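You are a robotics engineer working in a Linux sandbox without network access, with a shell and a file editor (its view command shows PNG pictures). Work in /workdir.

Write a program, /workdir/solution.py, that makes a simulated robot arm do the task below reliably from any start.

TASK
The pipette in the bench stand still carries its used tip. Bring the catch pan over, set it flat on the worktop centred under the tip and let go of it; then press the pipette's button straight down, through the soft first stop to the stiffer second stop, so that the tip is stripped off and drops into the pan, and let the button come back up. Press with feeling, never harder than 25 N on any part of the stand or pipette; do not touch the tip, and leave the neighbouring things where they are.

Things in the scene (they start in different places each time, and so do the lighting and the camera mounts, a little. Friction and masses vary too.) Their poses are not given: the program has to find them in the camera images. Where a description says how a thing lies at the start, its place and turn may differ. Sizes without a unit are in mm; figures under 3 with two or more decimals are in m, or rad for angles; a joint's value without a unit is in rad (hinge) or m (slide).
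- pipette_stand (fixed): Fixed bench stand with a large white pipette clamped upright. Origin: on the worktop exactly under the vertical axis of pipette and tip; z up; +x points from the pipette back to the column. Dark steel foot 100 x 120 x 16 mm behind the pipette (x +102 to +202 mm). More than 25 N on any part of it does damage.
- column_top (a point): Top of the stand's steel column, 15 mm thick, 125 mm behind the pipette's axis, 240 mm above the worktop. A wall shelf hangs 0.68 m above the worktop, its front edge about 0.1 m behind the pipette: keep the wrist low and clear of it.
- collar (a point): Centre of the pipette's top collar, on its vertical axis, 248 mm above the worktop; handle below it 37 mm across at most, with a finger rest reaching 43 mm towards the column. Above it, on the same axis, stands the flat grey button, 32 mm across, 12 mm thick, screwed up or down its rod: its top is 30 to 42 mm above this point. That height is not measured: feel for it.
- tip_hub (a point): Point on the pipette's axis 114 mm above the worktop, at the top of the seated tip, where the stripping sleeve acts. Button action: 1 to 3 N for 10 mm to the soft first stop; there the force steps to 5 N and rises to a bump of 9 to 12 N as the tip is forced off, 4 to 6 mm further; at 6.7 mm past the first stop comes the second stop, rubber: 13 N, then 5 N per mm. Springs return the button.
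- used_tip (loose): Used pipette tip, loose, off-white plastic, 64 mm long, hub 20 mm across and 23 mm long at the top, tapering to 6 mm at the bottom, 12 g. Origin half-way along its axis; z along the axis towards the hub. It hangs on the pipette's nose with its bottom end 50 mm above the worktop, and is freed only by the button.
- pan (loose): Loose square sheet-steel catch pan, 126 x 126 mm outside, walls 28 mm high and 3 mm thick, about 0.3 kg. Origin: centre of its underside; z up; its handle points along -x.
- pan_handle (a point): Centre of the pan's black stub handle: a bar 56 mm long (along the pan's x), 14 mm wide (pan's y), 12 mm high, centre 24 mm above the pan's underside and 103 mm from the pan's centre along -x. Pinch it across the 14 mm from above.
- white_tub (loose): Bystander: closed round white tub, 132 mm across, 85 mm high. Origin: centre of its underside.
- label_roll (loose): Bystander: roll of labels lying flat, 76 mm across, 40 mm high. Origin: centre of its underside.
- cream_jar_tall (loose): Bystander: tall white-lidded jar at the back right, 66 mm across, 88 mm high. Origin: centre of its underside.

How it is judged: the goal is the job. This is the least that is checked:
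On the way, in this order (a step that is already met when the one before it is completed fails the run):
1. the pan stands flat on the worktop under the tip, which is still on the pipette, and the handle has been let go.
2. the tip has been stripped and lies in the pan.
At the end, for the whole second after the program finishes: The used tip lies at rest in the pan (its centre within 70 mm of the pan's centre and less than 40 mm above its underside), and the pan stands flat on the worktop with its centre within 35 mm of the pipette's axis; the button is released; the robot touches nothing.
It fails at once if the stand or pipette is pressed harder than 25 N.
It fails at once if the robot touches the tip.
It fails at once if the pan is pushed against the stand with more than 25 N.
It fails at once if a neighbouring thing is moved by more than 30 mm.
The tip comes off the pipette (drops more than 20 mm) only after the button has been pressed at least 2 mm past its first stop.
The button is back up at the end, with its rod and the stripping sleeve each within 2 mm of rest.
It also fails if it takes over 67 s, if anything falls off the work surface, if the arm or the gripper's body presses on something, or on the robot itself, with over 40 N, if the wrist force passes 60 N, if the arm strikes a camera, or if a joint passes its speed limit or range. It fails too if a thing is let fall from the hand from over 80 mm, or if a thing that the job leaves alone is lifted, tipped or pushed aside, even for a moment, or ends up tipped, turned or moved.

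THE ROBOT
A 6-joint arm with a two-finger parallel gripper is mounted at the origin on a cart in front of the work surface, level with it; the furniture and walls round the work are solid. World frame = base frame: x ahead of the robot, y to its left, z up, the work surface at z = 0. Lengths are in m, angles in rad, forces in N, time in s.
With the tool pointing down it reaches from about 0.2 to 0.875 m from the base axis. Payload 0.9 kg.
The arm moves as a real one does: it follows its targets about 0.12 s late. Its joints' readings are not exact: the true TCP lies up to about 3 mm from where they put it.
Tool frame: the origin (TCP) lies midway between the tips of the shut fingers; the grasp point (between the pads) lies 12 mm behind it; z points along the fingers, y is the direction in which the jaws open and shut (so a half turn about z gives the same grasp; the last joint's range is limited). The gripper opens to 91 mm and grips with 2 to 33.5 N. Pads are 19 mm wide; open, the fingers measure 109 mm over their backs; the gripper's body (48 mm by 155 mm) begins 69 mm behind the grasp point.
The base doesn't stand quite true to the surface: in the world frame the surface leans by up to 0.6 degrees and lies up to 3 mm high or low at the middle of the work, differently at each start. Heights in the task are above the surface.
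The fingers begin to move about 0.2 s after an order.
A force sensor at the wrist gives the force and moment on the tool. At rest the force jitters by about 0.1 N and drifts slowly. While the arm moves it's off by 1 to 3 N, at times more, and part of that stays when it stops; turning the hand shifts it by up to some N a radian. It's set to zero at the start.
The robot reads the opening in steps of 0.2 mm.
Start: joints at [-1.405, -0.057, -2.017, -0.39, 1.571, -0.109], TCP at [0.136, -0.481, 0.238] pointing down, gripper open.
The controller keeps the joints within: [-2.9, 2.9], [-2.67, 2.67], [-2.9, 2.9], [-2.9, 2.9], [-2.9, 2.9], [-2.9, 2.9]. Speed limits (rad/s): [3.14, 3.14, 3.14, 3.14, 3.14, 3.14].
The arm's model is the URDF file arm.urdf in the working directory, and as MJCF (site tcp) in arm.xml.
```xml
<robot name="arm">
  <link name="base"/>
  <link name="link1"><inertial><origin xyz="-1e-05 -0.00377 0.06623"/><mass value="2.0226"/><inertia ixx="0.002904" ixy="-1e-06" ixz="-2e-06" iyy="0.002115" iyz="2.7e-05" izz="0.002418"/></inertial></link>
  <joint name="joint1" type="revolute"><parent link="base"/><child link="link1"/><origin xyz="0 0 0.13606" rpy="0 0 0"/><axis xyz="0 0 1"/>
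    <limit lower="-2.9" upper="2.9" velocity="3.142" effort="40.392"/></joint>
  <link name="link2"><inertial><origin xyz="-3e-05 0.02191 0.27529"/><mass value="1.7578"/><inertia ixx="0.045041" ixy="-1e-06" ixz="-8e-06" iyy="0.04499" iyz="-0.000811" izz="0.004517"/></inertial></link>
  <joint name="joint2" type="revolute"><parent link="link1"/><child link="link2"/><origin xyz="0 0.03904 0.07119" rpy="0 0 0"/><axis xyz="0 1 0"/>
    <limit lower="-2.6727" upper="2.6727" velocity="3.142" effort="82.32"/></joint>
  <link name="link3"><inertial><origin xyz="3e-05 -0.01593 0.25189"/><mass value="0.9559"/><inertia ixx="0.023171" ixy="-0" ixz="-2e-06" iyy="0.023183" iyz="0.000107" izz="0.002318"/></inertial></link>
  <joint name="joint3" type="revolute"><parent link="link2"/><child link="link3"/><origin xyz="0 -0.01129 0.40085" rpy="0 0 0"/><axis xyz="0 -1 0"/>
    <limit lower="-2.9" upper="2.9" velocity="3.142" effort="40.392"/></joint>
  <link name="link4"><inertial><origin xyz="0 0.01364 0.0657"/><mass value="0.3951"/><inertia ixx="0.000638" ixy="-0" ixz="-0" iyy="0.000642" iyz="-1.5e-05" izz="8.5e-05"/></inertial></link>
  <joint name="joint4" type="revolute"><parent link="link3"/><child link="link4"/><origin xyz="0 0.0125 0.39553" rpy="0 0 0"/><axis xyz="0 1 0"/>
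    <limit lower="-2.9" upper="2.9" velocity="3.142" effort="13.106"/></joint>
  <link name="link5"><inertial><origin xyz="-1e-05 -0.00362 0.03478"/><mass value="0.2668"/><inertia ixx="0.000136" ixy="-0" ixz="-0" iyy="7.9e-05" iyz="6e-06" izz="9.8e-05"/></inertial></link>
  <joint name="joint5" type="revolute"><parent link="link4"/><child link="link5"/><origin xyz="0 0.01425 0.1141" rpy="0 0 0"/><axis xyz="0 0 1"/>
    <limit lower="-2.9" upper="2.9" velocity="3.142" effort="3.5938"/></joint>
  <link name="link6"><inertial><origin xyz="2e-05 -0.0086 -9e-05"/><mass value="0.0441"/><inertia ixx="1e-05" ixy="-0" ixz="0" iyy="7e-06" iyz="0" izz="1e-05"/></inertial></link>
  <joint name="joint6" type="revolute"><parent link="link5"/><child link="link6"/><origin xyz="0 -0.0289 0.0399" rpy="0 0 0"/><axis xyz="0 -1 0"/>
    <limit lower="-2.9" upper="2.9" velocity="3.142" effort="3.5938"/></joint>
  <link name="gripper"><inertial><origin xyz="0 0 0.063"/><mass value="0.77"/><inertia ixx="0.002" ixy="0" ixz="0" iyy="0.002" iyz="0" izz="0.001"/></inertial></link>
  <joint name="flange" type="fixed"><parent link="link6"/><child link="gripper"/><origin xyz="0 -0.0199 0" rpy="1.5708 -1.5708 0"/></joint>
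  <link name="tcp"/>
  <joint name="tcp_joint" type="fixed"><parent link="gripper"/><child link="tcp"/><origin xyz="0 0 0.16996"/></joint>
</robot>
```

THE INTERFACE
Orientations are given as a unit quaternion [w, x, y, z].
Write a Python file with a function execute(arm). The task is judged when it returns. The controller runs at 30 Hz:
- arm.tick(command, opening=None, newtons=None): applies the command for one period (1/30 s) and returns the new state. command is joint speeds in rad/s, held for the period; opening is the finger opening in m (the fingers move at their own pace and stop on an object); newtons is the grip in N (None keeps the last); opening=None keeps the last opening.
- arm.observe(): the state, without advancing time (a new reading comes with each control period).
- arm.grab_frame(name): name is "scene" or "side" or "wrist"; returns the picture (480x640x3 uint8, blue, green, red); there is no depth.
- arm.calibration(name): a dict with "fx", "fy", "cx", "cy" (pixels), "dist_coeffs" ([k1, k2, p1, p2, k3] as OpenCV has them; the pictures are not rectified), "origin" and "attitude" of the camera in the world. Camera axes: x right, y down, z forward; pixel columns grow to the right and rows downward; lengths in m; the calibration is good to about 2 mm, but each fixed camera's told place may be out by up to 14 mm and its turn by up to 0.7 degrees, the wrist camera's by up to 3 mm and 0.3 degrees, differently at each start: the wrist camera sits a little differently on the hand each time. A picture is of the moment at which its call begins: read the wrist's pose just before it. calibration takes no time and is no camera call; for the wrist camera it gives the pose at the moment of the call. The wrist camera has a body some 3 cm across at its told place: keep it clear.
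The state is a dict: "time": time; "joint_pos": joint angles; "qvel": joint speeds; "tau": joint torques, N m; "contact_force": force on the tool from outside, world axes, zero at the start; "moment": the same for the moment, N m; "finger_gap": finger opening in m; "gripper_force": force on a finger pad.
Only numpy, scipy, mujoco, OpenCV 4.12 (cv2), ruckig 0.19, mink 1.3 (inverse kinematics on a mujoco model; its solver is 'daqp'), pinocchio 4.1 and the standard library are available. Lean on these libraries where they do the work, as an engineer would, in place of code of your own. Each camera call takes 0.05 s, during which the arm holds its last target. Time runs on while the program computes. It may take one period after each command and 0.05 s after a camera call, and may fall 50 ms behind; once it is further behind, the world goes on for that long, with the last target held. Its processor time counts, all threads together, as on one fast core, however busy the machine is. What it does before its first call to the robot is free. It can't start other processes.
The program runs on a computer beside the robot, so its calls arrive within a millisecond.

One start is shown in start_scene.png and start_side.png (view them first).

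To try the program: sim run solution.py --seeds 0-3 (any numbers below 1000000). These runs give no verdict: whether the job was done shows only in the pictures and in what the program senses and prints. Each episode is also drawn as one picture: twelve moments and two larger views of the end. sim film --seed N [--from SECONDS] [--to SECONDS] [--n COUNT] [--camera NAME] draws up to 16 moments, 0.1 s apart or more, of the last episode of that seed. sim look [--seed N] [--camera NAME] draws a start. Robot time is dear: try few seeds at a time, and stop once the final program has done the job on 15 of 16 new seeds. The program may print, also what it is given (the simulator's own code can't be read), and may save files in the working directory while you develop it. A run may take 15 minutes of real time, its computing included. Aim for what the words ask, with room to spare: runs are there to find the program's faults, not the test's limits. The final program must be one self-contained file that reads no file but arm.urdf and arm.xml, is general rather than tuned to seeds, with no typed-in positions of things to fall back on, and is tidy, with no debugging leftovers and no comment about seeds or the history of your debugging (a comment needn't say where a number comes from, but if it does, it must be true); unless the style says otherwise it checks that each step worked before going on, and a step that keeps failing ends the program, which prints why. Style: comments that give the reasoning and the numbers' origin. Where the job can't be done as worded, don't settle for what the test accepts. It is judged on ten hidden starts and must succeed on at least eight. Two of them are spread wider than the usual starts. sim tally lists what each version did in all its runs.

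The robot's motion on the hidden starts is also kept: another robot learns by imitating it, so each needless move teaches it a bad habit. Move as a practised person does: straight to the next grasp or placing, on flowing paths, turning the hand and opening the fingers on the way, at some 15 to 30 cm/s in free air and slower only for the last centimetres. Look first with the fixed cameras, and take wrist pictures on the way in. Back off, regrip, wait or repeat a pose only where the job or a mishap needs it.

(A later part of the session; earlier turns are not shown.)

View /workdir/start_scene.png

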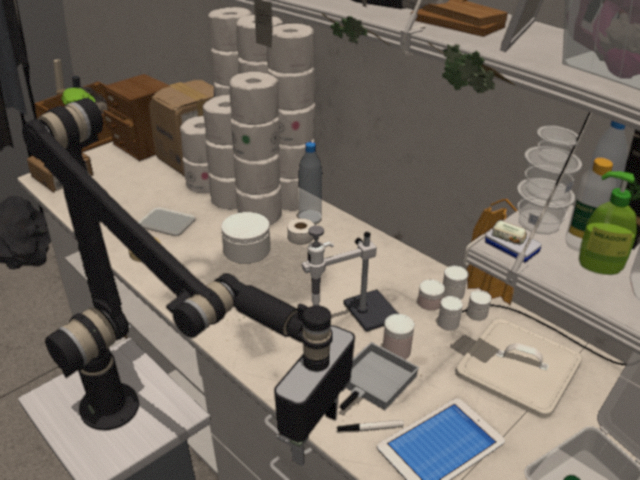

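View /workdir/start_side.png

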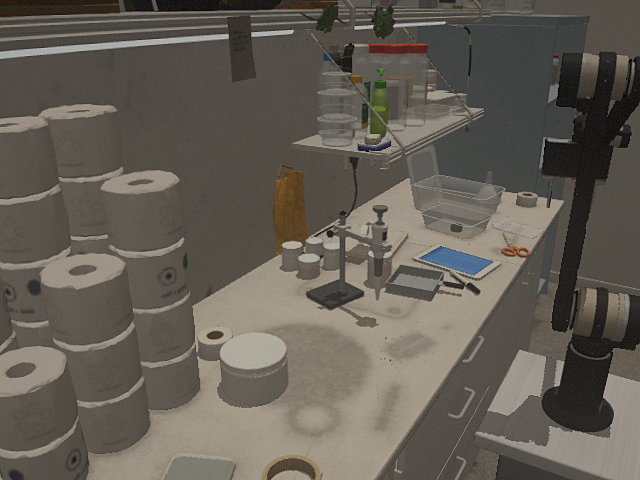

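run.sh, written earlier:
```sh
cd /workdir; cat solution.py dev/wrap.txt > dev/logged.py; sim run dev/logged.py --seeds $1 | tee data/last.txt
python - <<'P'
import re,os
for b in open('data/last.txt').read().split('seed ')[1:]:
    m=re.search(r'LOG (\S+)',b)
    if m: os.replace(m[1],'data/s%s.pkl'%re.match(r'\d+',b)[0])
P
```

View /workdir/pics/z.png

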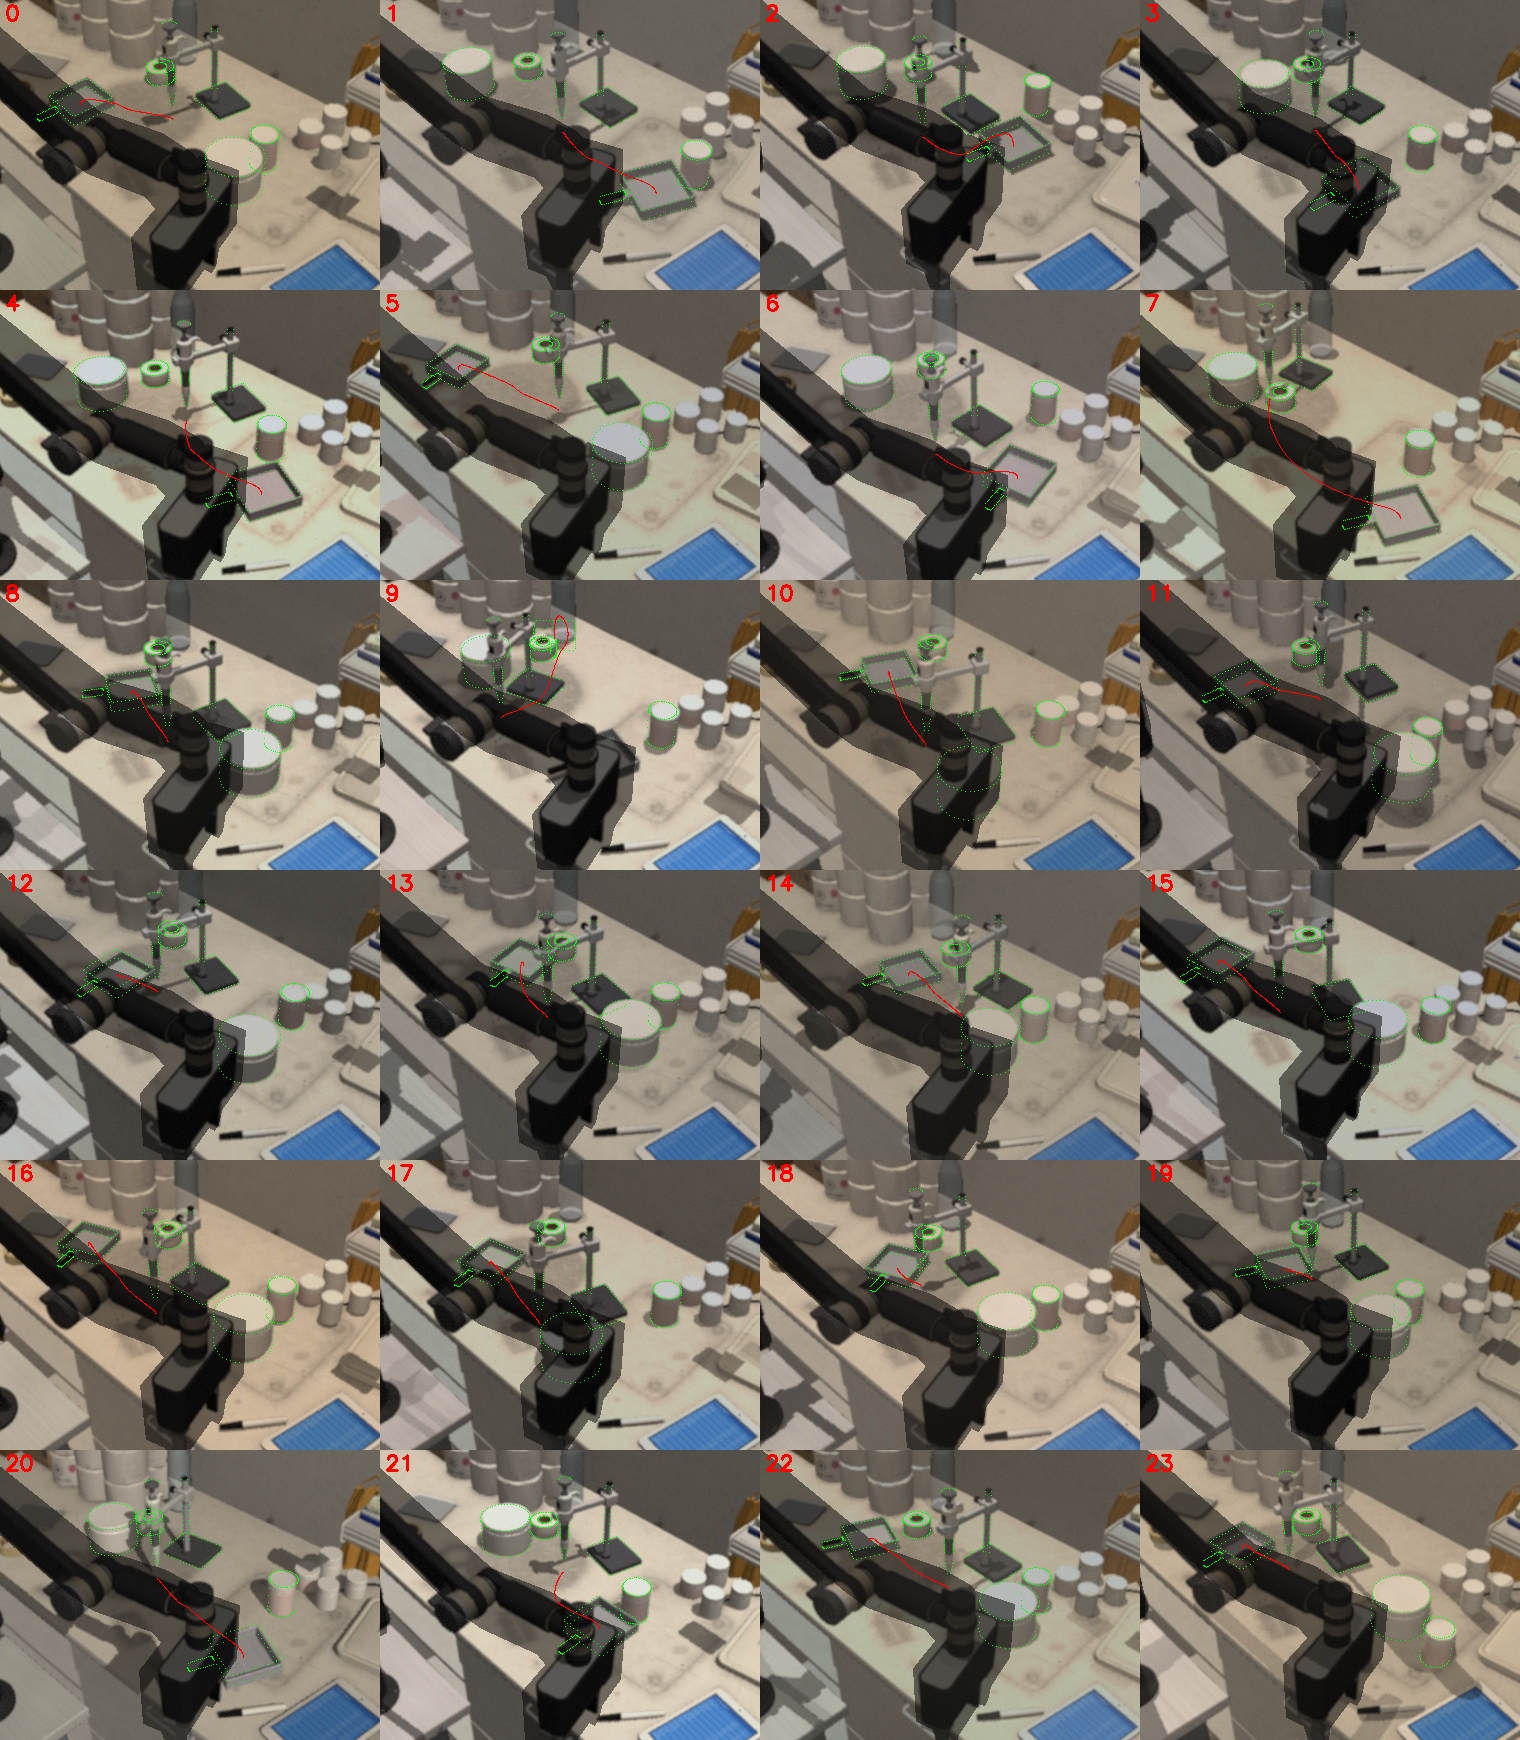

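```bash
cd /workdir; python - <<'E'
s=open('solution.py').read()
s=s.replace("joint = sum(maximum_filter(s, (3, width, width)) for s in scores)","joint = sum(maximum_filter(np.maximum(s - CLUTTER, 0), (3, width, width)) for s in scores)")
s=s.replace("s[2] > .25]","s[2] > CLUTTER]")
s=s.replace("TRIES = 3\n","TRIES = 3\nCLUTTER = .27  # sweep score that clutter often reaches; things in clear view score 0.5 and more\n")
s=s.replace("ball = .045","ball = .04")
open('solution.py','w').write(s)
E
OPENBLAS_NUM_THREADS=1 python dev/t4.py | cut -c1-60 | sed -n '3,4p;10p;21,22p'; bash dev/run.sh 1
```

```text
2 [0.804 0.251 1.286] [ 0.503  0.003 -0.109] [0.547 0.297] [
3 [ 0.482 -0.201 -0.103] [0.548 0.021 0.059] [0.541 0.219] [
9 [ 0.51  -0.168 -0.331] [0.444 0.101 0.251] [0.547 0.285] [
20 [ 0.476 -0.298 -0.423] [0.538 0.039 0.141] [0.577 0.255] 
21 [ 0.504 -0.185  0.046] [ 0.581  0.019 -0.243] [0.559 0.23
seed 1: ran (18.65 s, 0.52 s of it while the program computed)
  peaks (forces smoothed over 0.04 s; joint_speed as a share of its limit): {'wrist_N': 11.42, 'joint_speed': 0.49}
  printed:
    fixed [ 0.469   0.2748 -0.0506] [ 0.5919  0.0503 -0.2424] 0.4917
    wrist [ 0.4608  0.2745 -0.0468] [ 0.584   0.0495 -0.2418] [0.0002 0.0012 0.0049] [-0.0044] 4.7083
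    {'tub': array([ 0.517, -0.219]), 'roll': array([0.691, 0.213]), 'jar': array([ 0.619, -0.219])} 0.021473469855772736 [ 0.584   0.0495  0.006  -0.0468] 0.024997698022770205
    gap 0.01395 5.1667
    placed [0.0086 0.0084]
    button True [ 0.5918  0.0487 -0.2291] [-0.0046]
    LOG /workdir/data/r_387231.pkl
seed 1 drawn, picture: /workdir/pics/film_25_1.png
1 run
```

View /workdir/pics/film_25_1.png

```bash
cd /workdir; cat > dev/show.py <<'E'
import sys;sys.path.insert(0,'.')
from solution import *
import pickle
np.set_printoptions(precision=3,suppress=True,linewidth=200)
L=pickle.load(open(f'data/s{sys.argv[1]}.pkl','rb'))
r=Robot(mujoco.MjModel.from_xml_path('arm.xml'))
q=L['frames'][0][3]['joint_pos'].copy();t0,t1,k=map(float,sys.argv[2:5]);pp=None
for i,(c,o,s) in enumerate(L['ticks']):
    q=q+c*DT;p=r.tcp(s['joint_pos'])[0];pc=r.tcp(q)[0]
    v=0 if pp is None else np.linalg.norm(p-pp)/(s['time']-tp);pp=p;tp=s['time']
    if t0<=s['time']<=t1 and (i%k==0 or o is not None):print(f"{s['time']:.2f}",(p*1e3).round(1),((pc-p)*1e3).round(1),f'v{v:.3f}',s['contact_force'].round(1),s['moment'].round(2),f"{s['finger_gap']*1e3:.1f} {s['gripper_force']:.0f}",o)
ims=[cv2.putText(f[2].copy(),f"{f[0]} {f[3]['time']:.2f}",(5,20),0,.7,(0,0,255),2) for f in L['frames'][2:]]
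ims+=[0*ims[0]]*(-len(ims)%3)
cv2.imwrite('pics/z.png',np.vstack([np.hstack(ims[i:i+3]) for i in range(0,len(ims),3)]))
E
python dev/show.py 1 0 20 3
```

View /workdir/pics/z.png

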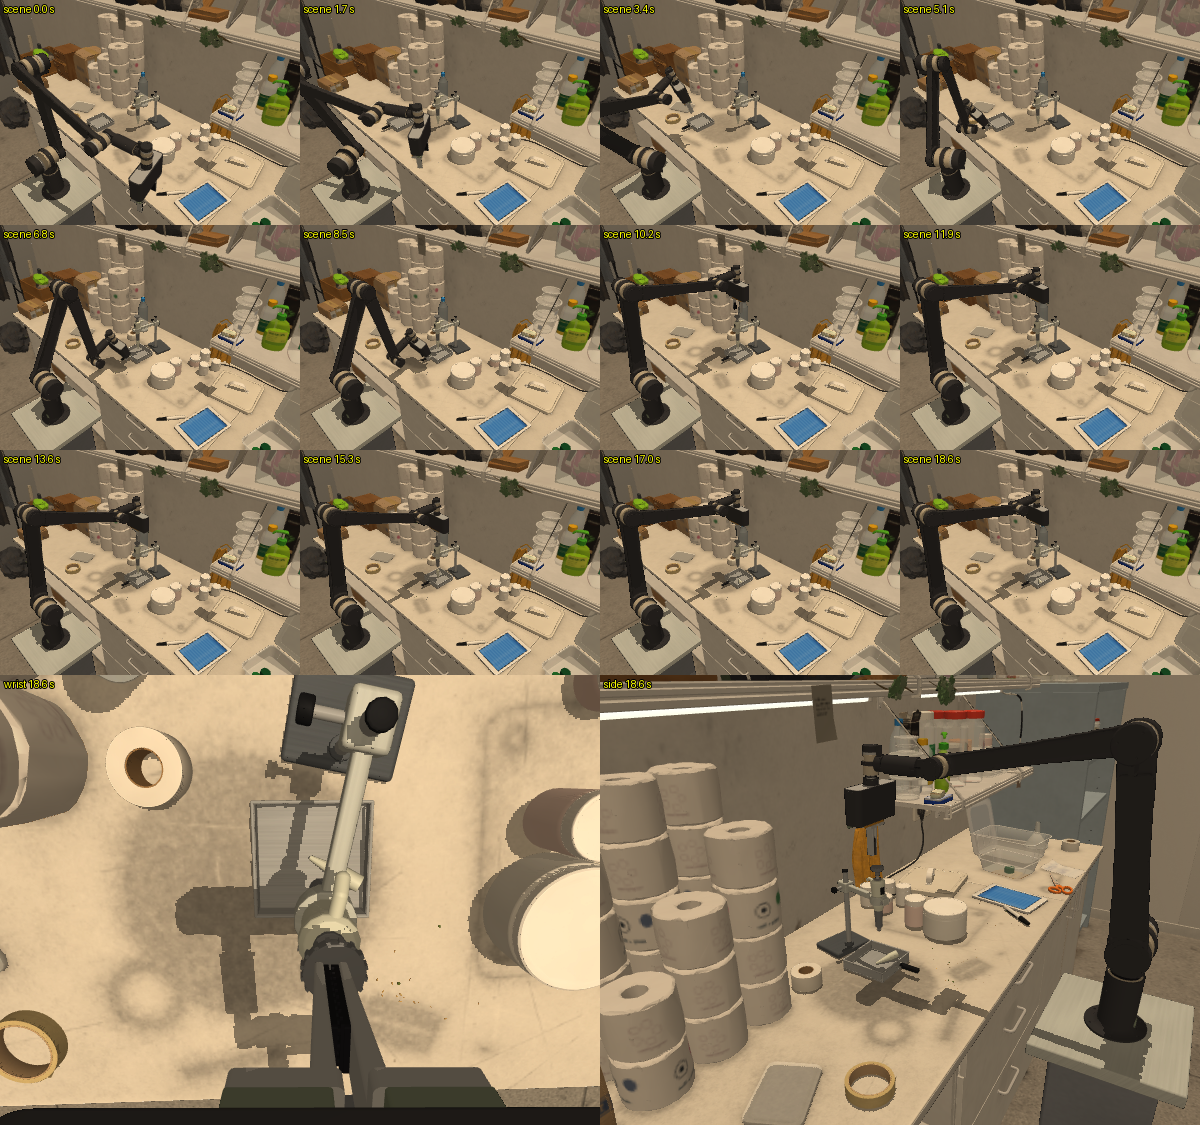

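```text
0.53 [ 134.1 -480.1  235.6] [ 0.  0. -0.] v0.000 [0.2 0.1 0.1] [ 0.    0.01 -0.01] 91.1 0 None
0.62 [ 134.6 -480.   235.6] [-0.1  1.   0.1] v0.005 [ 0.2  0.1 -0.2] [-0.   -0.   -0.01] 91.1 0 None
0.72 [ 135.1 -479.6  237. ] [ 0.9  5.4 -0.9] v0.024 [-0.3 -0.5 -0.9] [-0.02  0.02  0.01] 91.1 0 None
0.82 [ 136.8 -475.5  238.5] [ 2.4 11.5 -1.5] v0.063 [-0.3 -0.6 -0.1] [-0.03  0.01 -0.01] 91.1 0 None
0.93 [ 140.  -465.8  239.7] [ 4.1 17.5 -1.3] v0.123 [-0.8 -0.3 -0.5] [-0.03  0.02  0.01] 91.1 0 None
1.02 [ 145.  -450.7  241.2] [ 5.8 23.6 -1. ] v0.178 [-0.7 -0.7 -0. ] [-0.02  0.02  0.01] 91.1 0 None
1.12 [ 151.5 -430.6  243.1] [ 7.1 28.3 -0.9] v0.229 [-0.6 -0.4 -0.3] [-0.03  0.01 -0.01] 91.1 0 None
1.23 [ 159.2 -406.8  245.2] [ 7.6 30.4 -1. ] v0.260 [-0.8 -0.   0.2] [-0.    0.01 -0.01] 91.1 0 None
1.32 [ 167.4 -381.4  247.2] [ 7.6 30.9 -1.2] v0.271 [0.4 0.3 0.7] [ 0.01  0.01 -0.01] 91.1 0 None
1.43 [ 175.6 -355.5  249.1] [ 7.6 31.  -1.4] v0.273 [ 2.1  0.8 -0.6] [ 0.02  0.01 -0.  ] 91.1 0 None
1.52 [ 183.9 -329.5  250.9] [ 7.5 30.9 -1.5] v0.274 [0.3 0.1 0.5] [-0.    0.01  0.  ] 91.1 0 None
1.62 [ 192.1 -303.4  252.5] [ 7.5 30.8 -1.7] v0.274 [-0.5  1.1 -0.7] [ 0.02  0.01 -0.  ] 91.1 0 None
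1.73 [ 200.3 -277.4  253.9] [ 7.4 30.7 -1.8] v0.274 [-1.  -0.1 -0. ] [0.   0.01 0.  ] 91.1 0 None
1.82 [ 208.5 -251.3  255.1] [ 7.4 30.6 -2. ] v0.274 [0.7 1.1 1.6] [0.02 0.01 0.01] 91.1 0 None
1.93 [ 216.7 -225.2  256.2] [ 7.4 30.5 -2.2] v0.274 [ 1.  -0.1  0.6] [ 0.02  0.02 -0.  ] 91.1 0 None
2.02 [ 225.  -199.2  257.1] [ 7.3 30.4 -2.4] v0.275 [-0.2  0.1 -0.4] [0.02 0.02 0.01] 91.1 0 None
2.12 [ 233.3 -173.   257.8] [ 7.2 30.2 -2.5] v0.273 [-0.3  1.7  0.3] [0.02 0.03 0.01] 91.1 0 None
2.23 [ 241.5 -147.   258.2] [ 7.2 30.1 -2.8] v0.273 [ 2.3  1.2 -0.1] [0.03 0.02 0.  ] 91.1 0 None
2.33 [ 249.6 -120.9  258.4] [ 7.2 30.  -3. ] v0.273 [0.7 0.4 0.8] [0.04 0.03 0.01] 91.1 0 None
2.42 [257.5 -94.8 258.1] [ 7.6 29.8 -3.1] v0.274 [ 0.1 -0.3  0.1] [0.03 0.04 0.01] 91.1 0 None
2.52 [265.7 -68.6 257.8] [ 7.5 29.5 -3.4] v0.276 [-0.2  1.4  1.4] [0.03 0.05 0.01] 91.1 0 None
2.62 [274.  -41.6 257.5] [ 7.3 28.4 -4.2] v0.285 [0.5 1.2 1.4] [0.05 0.04 0.01] 91.1 0 None
2.73 [282.  -14.9 256.7] [ 7.5 27.5 -4.9] v0.281 [ 0.8 -0.2  1. ] [0.1  0.04 0.  ] 91.1 0 None
2.83 [289.9  10.9 255.3] [ 7.8 27.5 -5.5] v0.271 [0.1 0.2 0.9] [0.04 0.07 0.  ] 91.1 0 None
2.92 [297.7  36.8 253.4] [ 8.  27.4 -6.2] v0.271 [-0.5  0.3  0.9] [0.04 0.08 0.01] 91.1 0 None
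3.02 [305.6  62.6 250.9] [ 8.2 27.2 -7.1] v0.271 [ 0.4 -0.4  0.3] [0.04 0.09 0.01] 91.1 0 None
3.12 [313.3  88.3 247.3] [ 8.7 27.  -7.6] v0.271 [ 0.3 -0.2  1.3] [0.04 0.1  0.02] 91.1 0 None
3.23 [320.5 113.8 242. ] [ 9.4 26.9 -7.6] v0.270 [ 1.4  0.8 -0.9] [0.04 0.12 0.01] 91.1 0 None
3.33 [328.1 139.1 236.7] [ 9.7 26.6 -8.9] v0.270 [-0.2  1.2 -0.3] [0.04 0.14 0.02] 91.1 0 None
3.42 [335.8 164.3 230.4] [  9.7  26.  -10.9] v0.271 [1.6 1.2 0.8] [0.02 0.14 0.03] 91.1 0 None
3.52 [343.5 189.  222.4] [  9.6  25.1 -13.7] v0.271 [-2.2  1.   0. ] [0.04 0.16 0.01] 91.1 0 None
3.62 [350.9 212.9 212. ] [  9.1  23.2 -17.8] v0.272 [ 0.5  0.5 -0.9] [0.03 0.16 0.01] 91.1 0 None
3.73 [357.8 235.1 198.1] [  8.   19.3 -23.3] v0.272 [ 1.1  1.6 -0.3] [0.03 0.17 0.03] 91.1 0 None
3.83 [364.3 254.4 180.3] [  5.5  12.8 -29.7] v0.269 [0.5 0.9 0.4] [0.05 0.18 0.01] 91.1 0 None
3.98 [369.8 272.9 143.8] [  2.1   1.  -17.7] v0.284 [-1.   1.9 -3.1] [0.04 0.24 0.03] 91.1 0 0.044
4.08 [371.6 278.7 125.3] [ -1.7  -0.9 -33.5] v0.223 [0.2 1.6 1.1] [0.02 0.16 0.03] 91.1 0 None
4.17 [370.1 282.   99.4] [ -3.6  -3.3 -33.3] v0.269 [0.3 0.9 0.6] [0.01 0.2  0.02] 89.4 0 None
4.28 [367.4 283.2  73.6] [ -1.9  -4.3 -29.3] v0.251 [0.9 1.1 0. ] [-0.    0.23  0.01] 77.3 0 None
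4.38 [365.9 283.5  51.6] [ -0.4  -4.6 -23.3] v0.205 [0.6 0.7 1.2] [0.01 0.23 0.02] 62.8 0 None
4.47 [365.1 283.3  34.7] [  0.4  -4.4 -16.3] v0.154 [0.2 1.  0.3] [0.02 0.22 0.01] 48.5 0 None
4.58 [364.2 282.7  23.2] [ 1.3 -3.8 -9.1] v0.093 [0.8 0.8 0.6] [0.   0.23 0.02] 44.5 0 None
4.67 [364.5 282.5  17.9] [ 1.  -3.5 -4.6] v0.037 [ 0.1  0.3 -0.1] [0.   0.21 0.02] 44.0 0 None
4.74 [364.9 282.5  16.6] [ 0.6 -3.5 -3.3] v0.017 [0.5 0.8 0.3] [-0.01  0.22  0.01] 44.0 0 0.0
4.90 [365.7 282.4  15.8] [-0.2 -3.4 -2.5] v0.007 [-0.1  0.9  0.7] [0.01 0.22 0.02] 44.0 0 None
5.00 [366.  282.1  15.7] [-0.5 -3.1 -2.4] v0.004 [-0.1  0.6  0.6] [0.01 0.2  0.02] 35.8 0 None
5.10 [366.4 281.6  15.6] [-0.9 -2.6 -2.3] v0.008 [0.  1.1 0.3] [-0.02  0.2  -0.  ] 21.9 0 None
5.20 [367.3 280.7  15.5] [-1.8 -1.7 -2.2] v0.013 [ 0.6  2.  -0.4] [0.19 0.29 0.21] 13.8 33 None
5.30 [367.1 281.   15.5] [-1.6 -2.1 -1. ] v0.000 [ 0.1  0.9 -0.1] [-0.03  0.27 -0.01] 13.8 33 None
5.40 [367.  280.8  16.1] [-0.8 -2.9  3.4] v0.016 [ 0.2  0.8 -2.1] [0.03 0.35 0.04] 13.8 33 None
5.50 [366.4 279.9  20. ] [ 2.8 -7.6  8.3] v0.053 [-0.9  0.5 -3.5] [-0.02  0.86 -0.04] 13.8 33 None
5.60 [369.2 274.6  27.7] [  7.3 -15.5   8.1] v0.126 [-0.6  2.1 -4.2] [0.06 0.92 0.03] 13.8 33 None
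5.70 [376.6 262.6  35. ] [ 10.8 -23.5   2.8] v0.178 [-0.8  1.5 -3.2] [0.11 0.78 0.08] 13.8 33 None
5.80 [386.7 244.   37.7] [ 13.6 -28.4   0.3] v0.232 [-0.1  1.6 -3.5] [0.06 0.83 0.05] 13.8 33 None
5.90 [399.2 221.5  39. ] [ 14.5 -30.4  -1.5] v0.268 [-1.1  1.7 -3.6] [0.04 0.85 0.03] 13.8 33 None
6.00 [413.2 197.8  38.3] [ 13.2 -29.9  -9.9] v0.276 [-0.9 -0.2 -1.8] [0.03 0.7  0.03] 13.8 33 None
6.10 [425.  173.8  31.1] [ 14.5 -29.9  -7.3] v0.279 [-0.4  1.4 -3.6] [0.03 0.87 0.02] 13.8 33 None
6.20 [437.3 149.5  26.3] [ 15.6 -30.1  -2.6] v0.278 [-0.6  2.  -3.3] [0.01 0.84 0.03] 13.8 33 None
6.30 [450.8 125.3  25.2] [ 14.5 -28.6  -1.6] v0.277 [ 0.6  0.8 -4.1] [0.03 0.82 0.02] 13.8 33 None
6.40 [463.8 101.2  25.3] [ 11.7 -23.1  -1.9] v0.271 [ 0.6  1.3 -2.8] [-0.07  0.76 -0.04] 13.8 33 None
6.50 [474.3  81.8  25.4] [  8.5 -17.   -2.5] v0.196 [ 0.5 -0.3 -3.9] [-0.04  0.77 -0.04] 13.8 33 None
6.60 [481.8  68.1  24.7] [  5.2 -11.1  -4. ] v0.142 [ 0.2  0.7 -3.8] [-0.01  0.77 -0.02] 13.8 33 None
6.70 [486.6  58.2  22.8] [ 1.9 -3.9 -4. ] v0.092 [-0.6 -1.5 -3. ] [-0.11  0.78 -0.12] 13.8 34 None
6.80 [489.3  55.7  21.5] [-0.5 -1.8 -3.1] v0.027 [-0.2  1.2 -3.4] [-0.01  0.63 -0.  ] 13.8 33 None
7.00 [490.7  54.9  20.9] [-1.9 -1.  -3.3] v0.004 [-0.2  1.1 -2.3] [-0.01  0.61  0.02] 13.8 34 None
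7.10 [491.   55.   20.4] [-2.2 -1.1 -4. ] v0.007 [-0.3  0.9 -1.9] [-0.05  0.51 -0.01] 13.8 34 None
7.20 [491.3  55.1  19.6] [-2.5 -1.2 -4.3] v0.009 [-0.6  0.8 -1.3] [-0.07  0.38 -0.02] 13.8 34 None
7.30 [491.6  55.2  18.6] [-2.8 -1.3 -4.6] v0.010 [-0.7  0.5 -0.7] [-0.08  0.23 -0.01] 13.8 34 None
7.40 [491.8  55.2  17.7] [-3.1 -1.3 -4.9] v0.010 [-0.6  0.6  0.5] [-0.11  0.06 -0.01] 13.8 34 None
7.50 [492.   55.2  16.7] [-3.3 -1.4 -5.1] v0.010 [-0.9  0.9  1.7] [-0.12 -0.1  -0.01] 13.8 34 None
7.60 [491.9  55.3  15.3] [-3.2 -1.4 -4.9] v0.016 [-0.7  0.9  1.5] [-0.09 -0.15  0.  ] 13.8 34 None
7.70 [492.2  55.4  14.6] [-3.5 -1.5 -5. ] v0.009 [-1.4  0.5  5.8] [-0.09 -0.2  -0.02] 13.8 33 0.044
7.90 [492.3  55.7  13.6] [-3.6 -1.8 -3.9] v0.038 [-0.6  0.7  0.2] [-0.    0.25  0.01] 15.5 0 None
8.00 [491.6  56.5  12.3] [-2.8 -2.6 -2.7] v0.009 [0.  0.9 0.8] [-0.01  0.22  0.01] 27.6 0 None
8.07 [491.4  56.6  12. ] [-2.6 -2.7 -2.4] v0.005 [-0.   1.2  0.4] [-0.01  0.21  0.02] 37.2 0 0.044
8.10 [491.2  56.6  11.9] [-2.5 -2.7 -2.3] v0.004 [-0.   0.8  0.7] [0.   0.21 0.02] 40.6 0 None
8.20 [491.   56.4  11.8] [-2.2 -2.5 -0.9] v0.004 [0.3 1.2 0.5] [0.01 0.2  0.01] 43.6 0 None
8.30 [490.3  56.2  12.2] [-1.6 -2.3  3.7] v0.019 [-0.3  1.2  0.5] [-0.01  0.21  0.01] 44.0 0 None
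8.40 [490.3  55.6  17.4] [-1.5 -1.7  9.6] v0.070 [0.5 0.9 0.1] [0.01 0.24 0.01] 44.0 0 None
8.50 [490.5  54.7  27.9] [-1.7 -0.8 16. ] v0.124 [ 0.3  1.  -0.6] [-0.    0.21  0.04] 44.0 0 None
8.60 [490.7  54.   44.1] [-1.9 -0.1 22.7] v0.181 [-0.6  2.  -1. ] [-0.01  0.24  0.02] 44.0 0 None
8.70 [490.4  54.4  65.4] [-1.6 -0.5 28.2] v0.224 [ 0.   0.8 -1. ] [0.   0.23 0.02] 44.0 0 None
8.80 [490.1  54.3  90.5] [-1.3 -0.4 30.9] v0.264 [ 0.3  0.2 -0.3] [0.01 0.21 0.02] 44.0 0 None
8.90 [490.3  54.4 117.8] [-1.5 -0.5 31.5] v0.275 [-0.7  0.1 -1.2] [-0.    0.2   0.01] 44.0 0 None
9.00 [490.3  54.9 145.3] [-1.6 -1.  31.6] v0.276 [-0.2  0.2 -0.5] [0.01 0.18 0.01] 44.0 0 None
9.10 [490.3  55.7 172.9] [-1.5 -1.8 31.6] v0.275 [-0.2  0.1 -0.1] [0.01 0.18 0.02] 44.0 0 None
9.20 [490.3  55.7 200.3] [-1.6 -1.8 31.5] v0.274 [0.8 1.2 1.1] [0.02 0.16 0.01] 44.0 0 None
9.30 [490.3  55.7 227.5] [-1.5 -1.8 31.3] v0.273 [0.9 1.6 0.3] [0.   0.14 0.01] 44.0 0 None
9.40 [490.5  55.7 254.7] [-0.5 -1.9 31.1] v0.271 [-0.5  1.3 -0.8] [0.01 0.11 0.02] 44.0 0 None
9.50 [491.9  55.6 281.7] [ 4.  -2.3 30.1] v0.270 [-0.3  1.  -0.9] [0.01 0.08 0.01] 44.0 0 None
9.60 [498.4  55.1 308.8] [15.4 -3.3 22.9] v0.278 [-1.1  1.8  1.3] [0.01 0.11 0.02] 44.0 0 None
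9.70 [514.4  53.8 329.8] [25.5 -4.2 10. ] v0.262 [0.3 0.5 1.7] [0.   0.07 0.02] 44.0 0 None
9.85 [549.5  49.5 340.8] [ 29.4  -1.2 -11.3] v0.240 [-0.1  0.5  2.1] [0.02 0.03 0.02] 44.0 0 None
9.95 [573.   47.8 333. ] [ 19.4   1.1 -18.8] v0.245 [1.  0.9 0.1] [ 0.01 -0.06  0.01] 44.0 0 None
10.05 [587.1  48.1 318.7] [  7.8   0.6 -15.9] v0.177 [2.2 1.3 1. ] [-0.   -0.06  0.02] 44.0 0 None
10.15 [593.7  48.1 308.9] [  1.6   0.6 -11.8] v0.094 [0.8 0.7 0.9] [ 0.01 -0.04  0.01] 44.0 0 None
10.25 [595.7  48.  302.7] [-0.4  0.7 -7.2] v0.050 [0.5 0.7 0.2] [-0.   -0.02  0.  ] 44.0 0 None
10.35 [596.3  48.6 300.3] [-1.   0.1 -4.7] v0.017 [0.3 0.6 0.3] [-0.    0.    0.01] 44.0 0 0.0
10.45 [596.5  49.2 299.6] [-1.2 -0.5 -4.1] v0.007 [0.4 1.  0.6] [ 0.01 -0.01  0.04] 44.0 0 None
10.55 [596.5  49.7 299.3] [-1.2 -1.  -3.8] v0.005 [0.5 0.8 0.2] [-0.01 -0.    0.02] 42.3 0 None
10.65 [596.5  50.  299.1] [-1.2 -1.3 -3.5] v0.004 [0.4 0.9 0.4] [0.   0.01 0.01] 30.2 0 None
10.75 [596.5  50.3 298.9] [-1.1 -1.6 -3.4] v0.003 [0.5 1.  0.3] [-0.  0.  0.] 15.7 0 None
10.85 [596.5  50.4 298.8] [-1.1 -1.7 -3.3] v0.001 [0.2 1.  0.3] [-0.    0.01  0.01] 2.9 0 None
10.95 [596.5  50.5 298.7] [-1.1 -1.8 -3.2] v0.001 [0.5 1.  0.4] [ 0.   -0.    0.01] 0.5 0 None
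11.05 [596.5  50.5 298.7] [-1.1 -1.8 -3.2] v0.000 [0.4 1.  0.2] [0.01 0.02 0.03] 0.5 0 None
11.15 [596.5  50.5 298.7] [-1.1 -1.8 -3.2] v0.000 [0.4 0.9 0. ] [-0.    0.    0.01] 0.5 0 None
11.25 [596.5  50.5 298.7] [-1.1 -1.8 -3.2] v0.001 [0.5 0.9 0.3] [-0.    0.01  0.02] 0.5 0 None
11.35 [596.5  50.5 298.7] [-1.1 -1.8 -3.2] v0.000 [0.6 0.8 0. ] [0.01 0.   0.02] 0.5 0 None
11.50 [596.5  50.5 298.5] [-1.2 -1.8 -4.5] v0.005 [0.4 0.8 0.2] [ 0.01 -0.01  0.01] 0.5 0 None
11.60 [596.5  50.5 297.3] [-1.1 -1.8 -4.8] v0.014 [0.1 1.  0.3] [0.   0.   0.01] 0.5 0 None
11.70 [596.5  50.5 295.8] [-1.1 -1.8 -4.8] v0.015 [ 0.1  0.6 -0. ] [0.   0.   0.03] 0.5 0 None
11.80 [596.5  50.5 294.3] [-1.1 -1.8 -4.8] v0.015 [0.3 0.9 0.2] [0.01 0.01 0.01] 0.5 0 None
11.90 [596.5  50.5 292.8] [-1.1 -1.8 -4.8] v0.015 [0.2 1.1 0.6] [-0.   -0.    0.01] 0.5 0 None
12.00 [596.5  50.5 291.4] [-1.1 -1.8 -4.8] v0.015 [ 0.7  0.3 -0. ] [ 0.02 -0.01  0.  ] 0.5 0 None
12.10 [596.5  50.5 289.9] [-1.1 -1.8 -4.8] v0.015 [ 0.7  1.1 -0.2] [0.   0.01 0.01] 0.5 0 None
12.20 [596.5  50.5 288.4] [-1.1 -1.8 -4.8] v0.015 [0.4 1.1 0.2] [ 0.   -0.01  0.03] 0.5 0 None
12.30 [596.5  50.5 286.9] [-1.2 -1.8 -4.9] v0.015 [0.4 1.1 0.6] [0.   0.   0.01] 0.5 0 None
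12.40 [596.5  50.5 285.4] [-1.2 -1.8 -4.9] v0.015 [0.4 0.5 0.6] [-0.01  0.    0.01] 0.5 0 None
12.50 [596.5  50.4 283.9] [-1.2 -1.7 -4.8] v0.015 [0.2 1.  0.6] [-0.    0.    0.01] 0.5 0 None
12.60 [596.6  50.3 282.4] [-1.2 -1.6 -4.9] v0.015 [0.2 1.  0.7] [ 0.01 -0.    0.02] 0.5 0 None
12.70 [596.6  50.2 280.9] [-1.2 -1.5 -4.9] v0.015 [0.1 0.9 1. ] [0.01 0.01 0.01] 0.5 0 None
12.80 [596.7  50.2 279.5] [-1.3 -1.5 -5. ] v0.010 [0.1 1.  1.6] [0.01 0.07 0.02] 0.5 1 None
12.90 [596.8  50.2 278.6] [-1.4 -1.5 -5.6] v0.013 [0.  1.  1.9] [-0.02  0.19  0.01] 0.5 1 None
13.00 [596.8  50.2 277.1] [-1.4 -1.5 -5.6] v0.016 [-0.4  0.4  2.2] [-0.01  0.17 -0.  ] 0.5 1 None
13.10 [596.8  50.2 275.5] [-1.4 -1.5 -5.5] v0.016 [-0.6  0.9  2.3] [-0.03  0.18  0.01] 0.5 1 None
13.20 [596.8  50.2 273.9] [-1.4 -1.5 -5.4] v0.016 [-0.8  0.6  2.7] [-0.01  0.2   0.01] 0.5 1 None
13.30 [596.8  50.2 272.3] [-1.4 -1.5 -5.3] v0.015 [-0.6  1.2  2.9] [-0.02  0.2   0.01] 0.5 1 None
13.40 [596.8  50.2 270.8] [-1.4 -1.5 -5.3] v0.015 [-0.7  0.7  2.9] [-0.03  0.21  0.  ] 0.5 1 None
13.50 [596.8  50.2 269.4] [-1.5 -1.5 -5.3] v0.012 [-1.3  0.8  4.7] [-0.03  0.31 -0.  ] 0.5 2 None
13.60 [597.1  50.3 269.1] [-1.7 -1.6 -5.4] v0.006 [-2.1  0.6  5.6] [-0.06  0.51  0.01] 0.5 2 None
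13.70 [597.1  50.2 268.5] [-1.7 -1.5 -5.2] v0.005 [-2.3  0.7  5.3] [-0.05  0.52  0.01] 0.5 3 None
13.80 [597.1  50.2 268.1] [-1.7 -1.5 -5.3] v0.004 [-2.2  0.7  5.7] [-0.06  0.54  0.  ] 0.5 3 None
13.90 [597.1  50.2 267.7] [-1.8 -1.5 -5.3] v0.004 [-2.3  0.9  5.7] [-0.06  0.56  0.01] 0.5 3 None
14.00 [597.1  50.2 267.4] [-1.8 -1.5 -5.4] v0.003 [-2.4  0.7  5.9] [-0.05  0.58  0.01] 0.5 3 None
14.10 [597.2  50.2 267.1] [-1.8 -1.5 -5.5] v0.002 [-2.9  0.9  6.3] [-0.06  0.62  0.02] 0.5 3 None
14.20 [597.2  50.2 267. ] [-1.9 -1.5 -5.8] v0.002 [-2.9  0.8  6.7] [-0.06  0.67  0.01] 0.5 3 None
14.30 [597.3  50.2 266.8] [-1.9 -1.5 -6. ] v0.002 [-3.3  0.7  7.2] [-0.07  0.76  0.  ] 0.5 3 None
14.40 [597.4  50.3 266.7] [-2.  -1.6 -6.3] v0.001 [-3.7  0.7  7.7] [-0.09  0.81  0.02] 0.5 3 None
14.50 [597.4  50.3 266.6] [-2.1 -1.6 -6.6] v0.001 [-4.2  0.9  7.8] [-0.09  0.86  0.  ] 0.5 4 None
14.60 [597.5  50.3 266.5] [-2.1 -1.6 -6.9] v0.001 [-4.4  0.6  8.4] [-0.09  0.95  0.  ] 0.5 4 None
14.70 [597.6  50.3 266.4] [-2.2 -1.6 -7.1] v0.001 [-4.4  0.6  9. ] [-0.1   1.01  0.01] 0.5 4 None
14.80 [597.6  50.3 266.3] [-2.3 -1.6 -7.4] v0.001 [-5.2  0.7  9.5] [-0.12  1.08  0.  ] 0.5 4 None
14.90 [597.7  50.3 266.1] [-2.3 -1.6 -7.7] v0.001 [-5.4  0.6 10. ] [-0.13  1.15  0.01] 0.5 5 None
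15.00 [597.7  50.3 265.9] [-2.4 -1.6 -7.8] v0.003 [-5.3  0.4 10. ] [-0.1   1.13 -0.01] 0.5 5 None
15.10 [597.7  50.3 265.3] [-2.3 -1.6 -7.7] v0.007 [-5.2 -0.1  9.4] [-0.12  1.08 -0.  ] 0.5 4 None
15.20 [597.3  50.3 263.8] [-1.9 -1.6 -6.6] v0.020 [-3.5  0.2  6.4] [-0.09  0.78  0.  ] 0.5 3 None
15.30 [597.5  50.2 263.2] [-2.2 -1.5 -6.4] v0.005 [-2.7  0.8  6.9] [-0.07  0.59  0.02] 0.5 3 None
15.40 [597.8  50.2 263. ] [-2.4 -1.5 -6.6] v0.005 [-1.4  0.7  7.1] [-0.06  0.42  0.  ] 0.5 3 None
15.50 [598.   50.3 262.9] [-2.6 -1.6 -6.8] v0.004 [-1.1  0.6  6.9] [-0.06  0.34  0.  ] 0.5 3 None
15.60 [598.3  50.2 262.8] [-2.9 -1.5 -7.2] v0.002 [-0.8  0.6  7. ] [-0.05  0.25  0.01] 0.5 3 None
15.70 [598.3  50.2 262.4] [-2.9 -1.5 -7.2] v0.003 [-1.   0.4  7. ] [-0.05  0.27  0.02] 0.5 3 None
15.80 [598.4  50.2 262.4] [-3.  -1.5 -7.4] v0.001 [-1.4  0.7  7.8] [-0.05  0.38  0.  ] 0.5 4 None
15.90 [598.5  50.2 262.4] [-3.1 -1.5 -7.4] v0.001 [-1.7  0.7  8.3] [-0.05  0.42  0.01] 0.5 4 None
16.00 [598.5  50.2 262.4] [-3.1 -1.5 -7.4] v0.000 [-1.9  0.6  8.2] [-0.06  0.44  0.01] 0.5 4 None
16.10 [598.5  50.2 262.4] [-3.1 -1.5 -7.4] v0.000 [-1.7  0.7  8.5] [-0.06  0.44 -0.01] 0.5 4 None
16.20 [598.5  50.2 262.4] [-3.1 -1.5 -6.2] v0.000 [-2.1  0.7  8.3] [-0.05  0.45  0.01] 0.5 4 None
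16.30 [598.2  50.2 262.4] [-2.9 -1.5 -1.1] v0.005 [-0.8  1.   7.4] [-0.05  0.21  0.02] 0.5 4 None
16.40 [597.8  50.2 265.3] [-2.5 -1.5  6. ] v0.050 [1.4 1.1 5.6] [-0.   -0.13  0.01] 0.5 3 None
16.50 [597.2  50.2 272.3] [-1.9 -1.5 11.1] v0.072 [2.6 0.7 1.7] [-0.   -0.43  0.01] 0.5 1 None
16.60 [596.1  50.1 281.4] [-0.7 -1.4 13.2] v0.100 [ 0.2  0.8 -0.2] [ 0.   -0.01  0.01] 0.5 0 None
16.70 [595.7  49.6 291.9] [-0.3 -0.9 10.3] v0.111 [ 0.4  1.  -0.1] [ 0. -0.  0.] 0.5 0 None
16.80 [596.2  49.7 301.2] [-0.8 -1.   3.5] v0.078 [0.3 0.9 0.4] [-0.   -0.    0.01] 0.5 0 None
16.90 [596.3  49.8 305.6] [-0.9 -1.1 -0.7] v0.030 [0.7 0.8 0.1] [-0.  0.  0.] 0.5 0 None
17.00 [596.2  49.8 306.9] [-0.8 -1.1 -1.9] v0.008 [0.3 0.9 0.3] [0.01 0.01 0.01] 0.5 0 None
17.10 [596.2  49.8 307.3] [-0.9 -1.1 -2.3] v0.003 [0.3 1.  0. ] [0.02 0.02 0.01] 0.5 0 None
17.20 [596.3  49.8 307.6] [-0.9 -1.1 -2.6] v0.003 [ 0.4  0.8 -0.1] [ 0.01 -0.    0.01] 0.5 0 None
```

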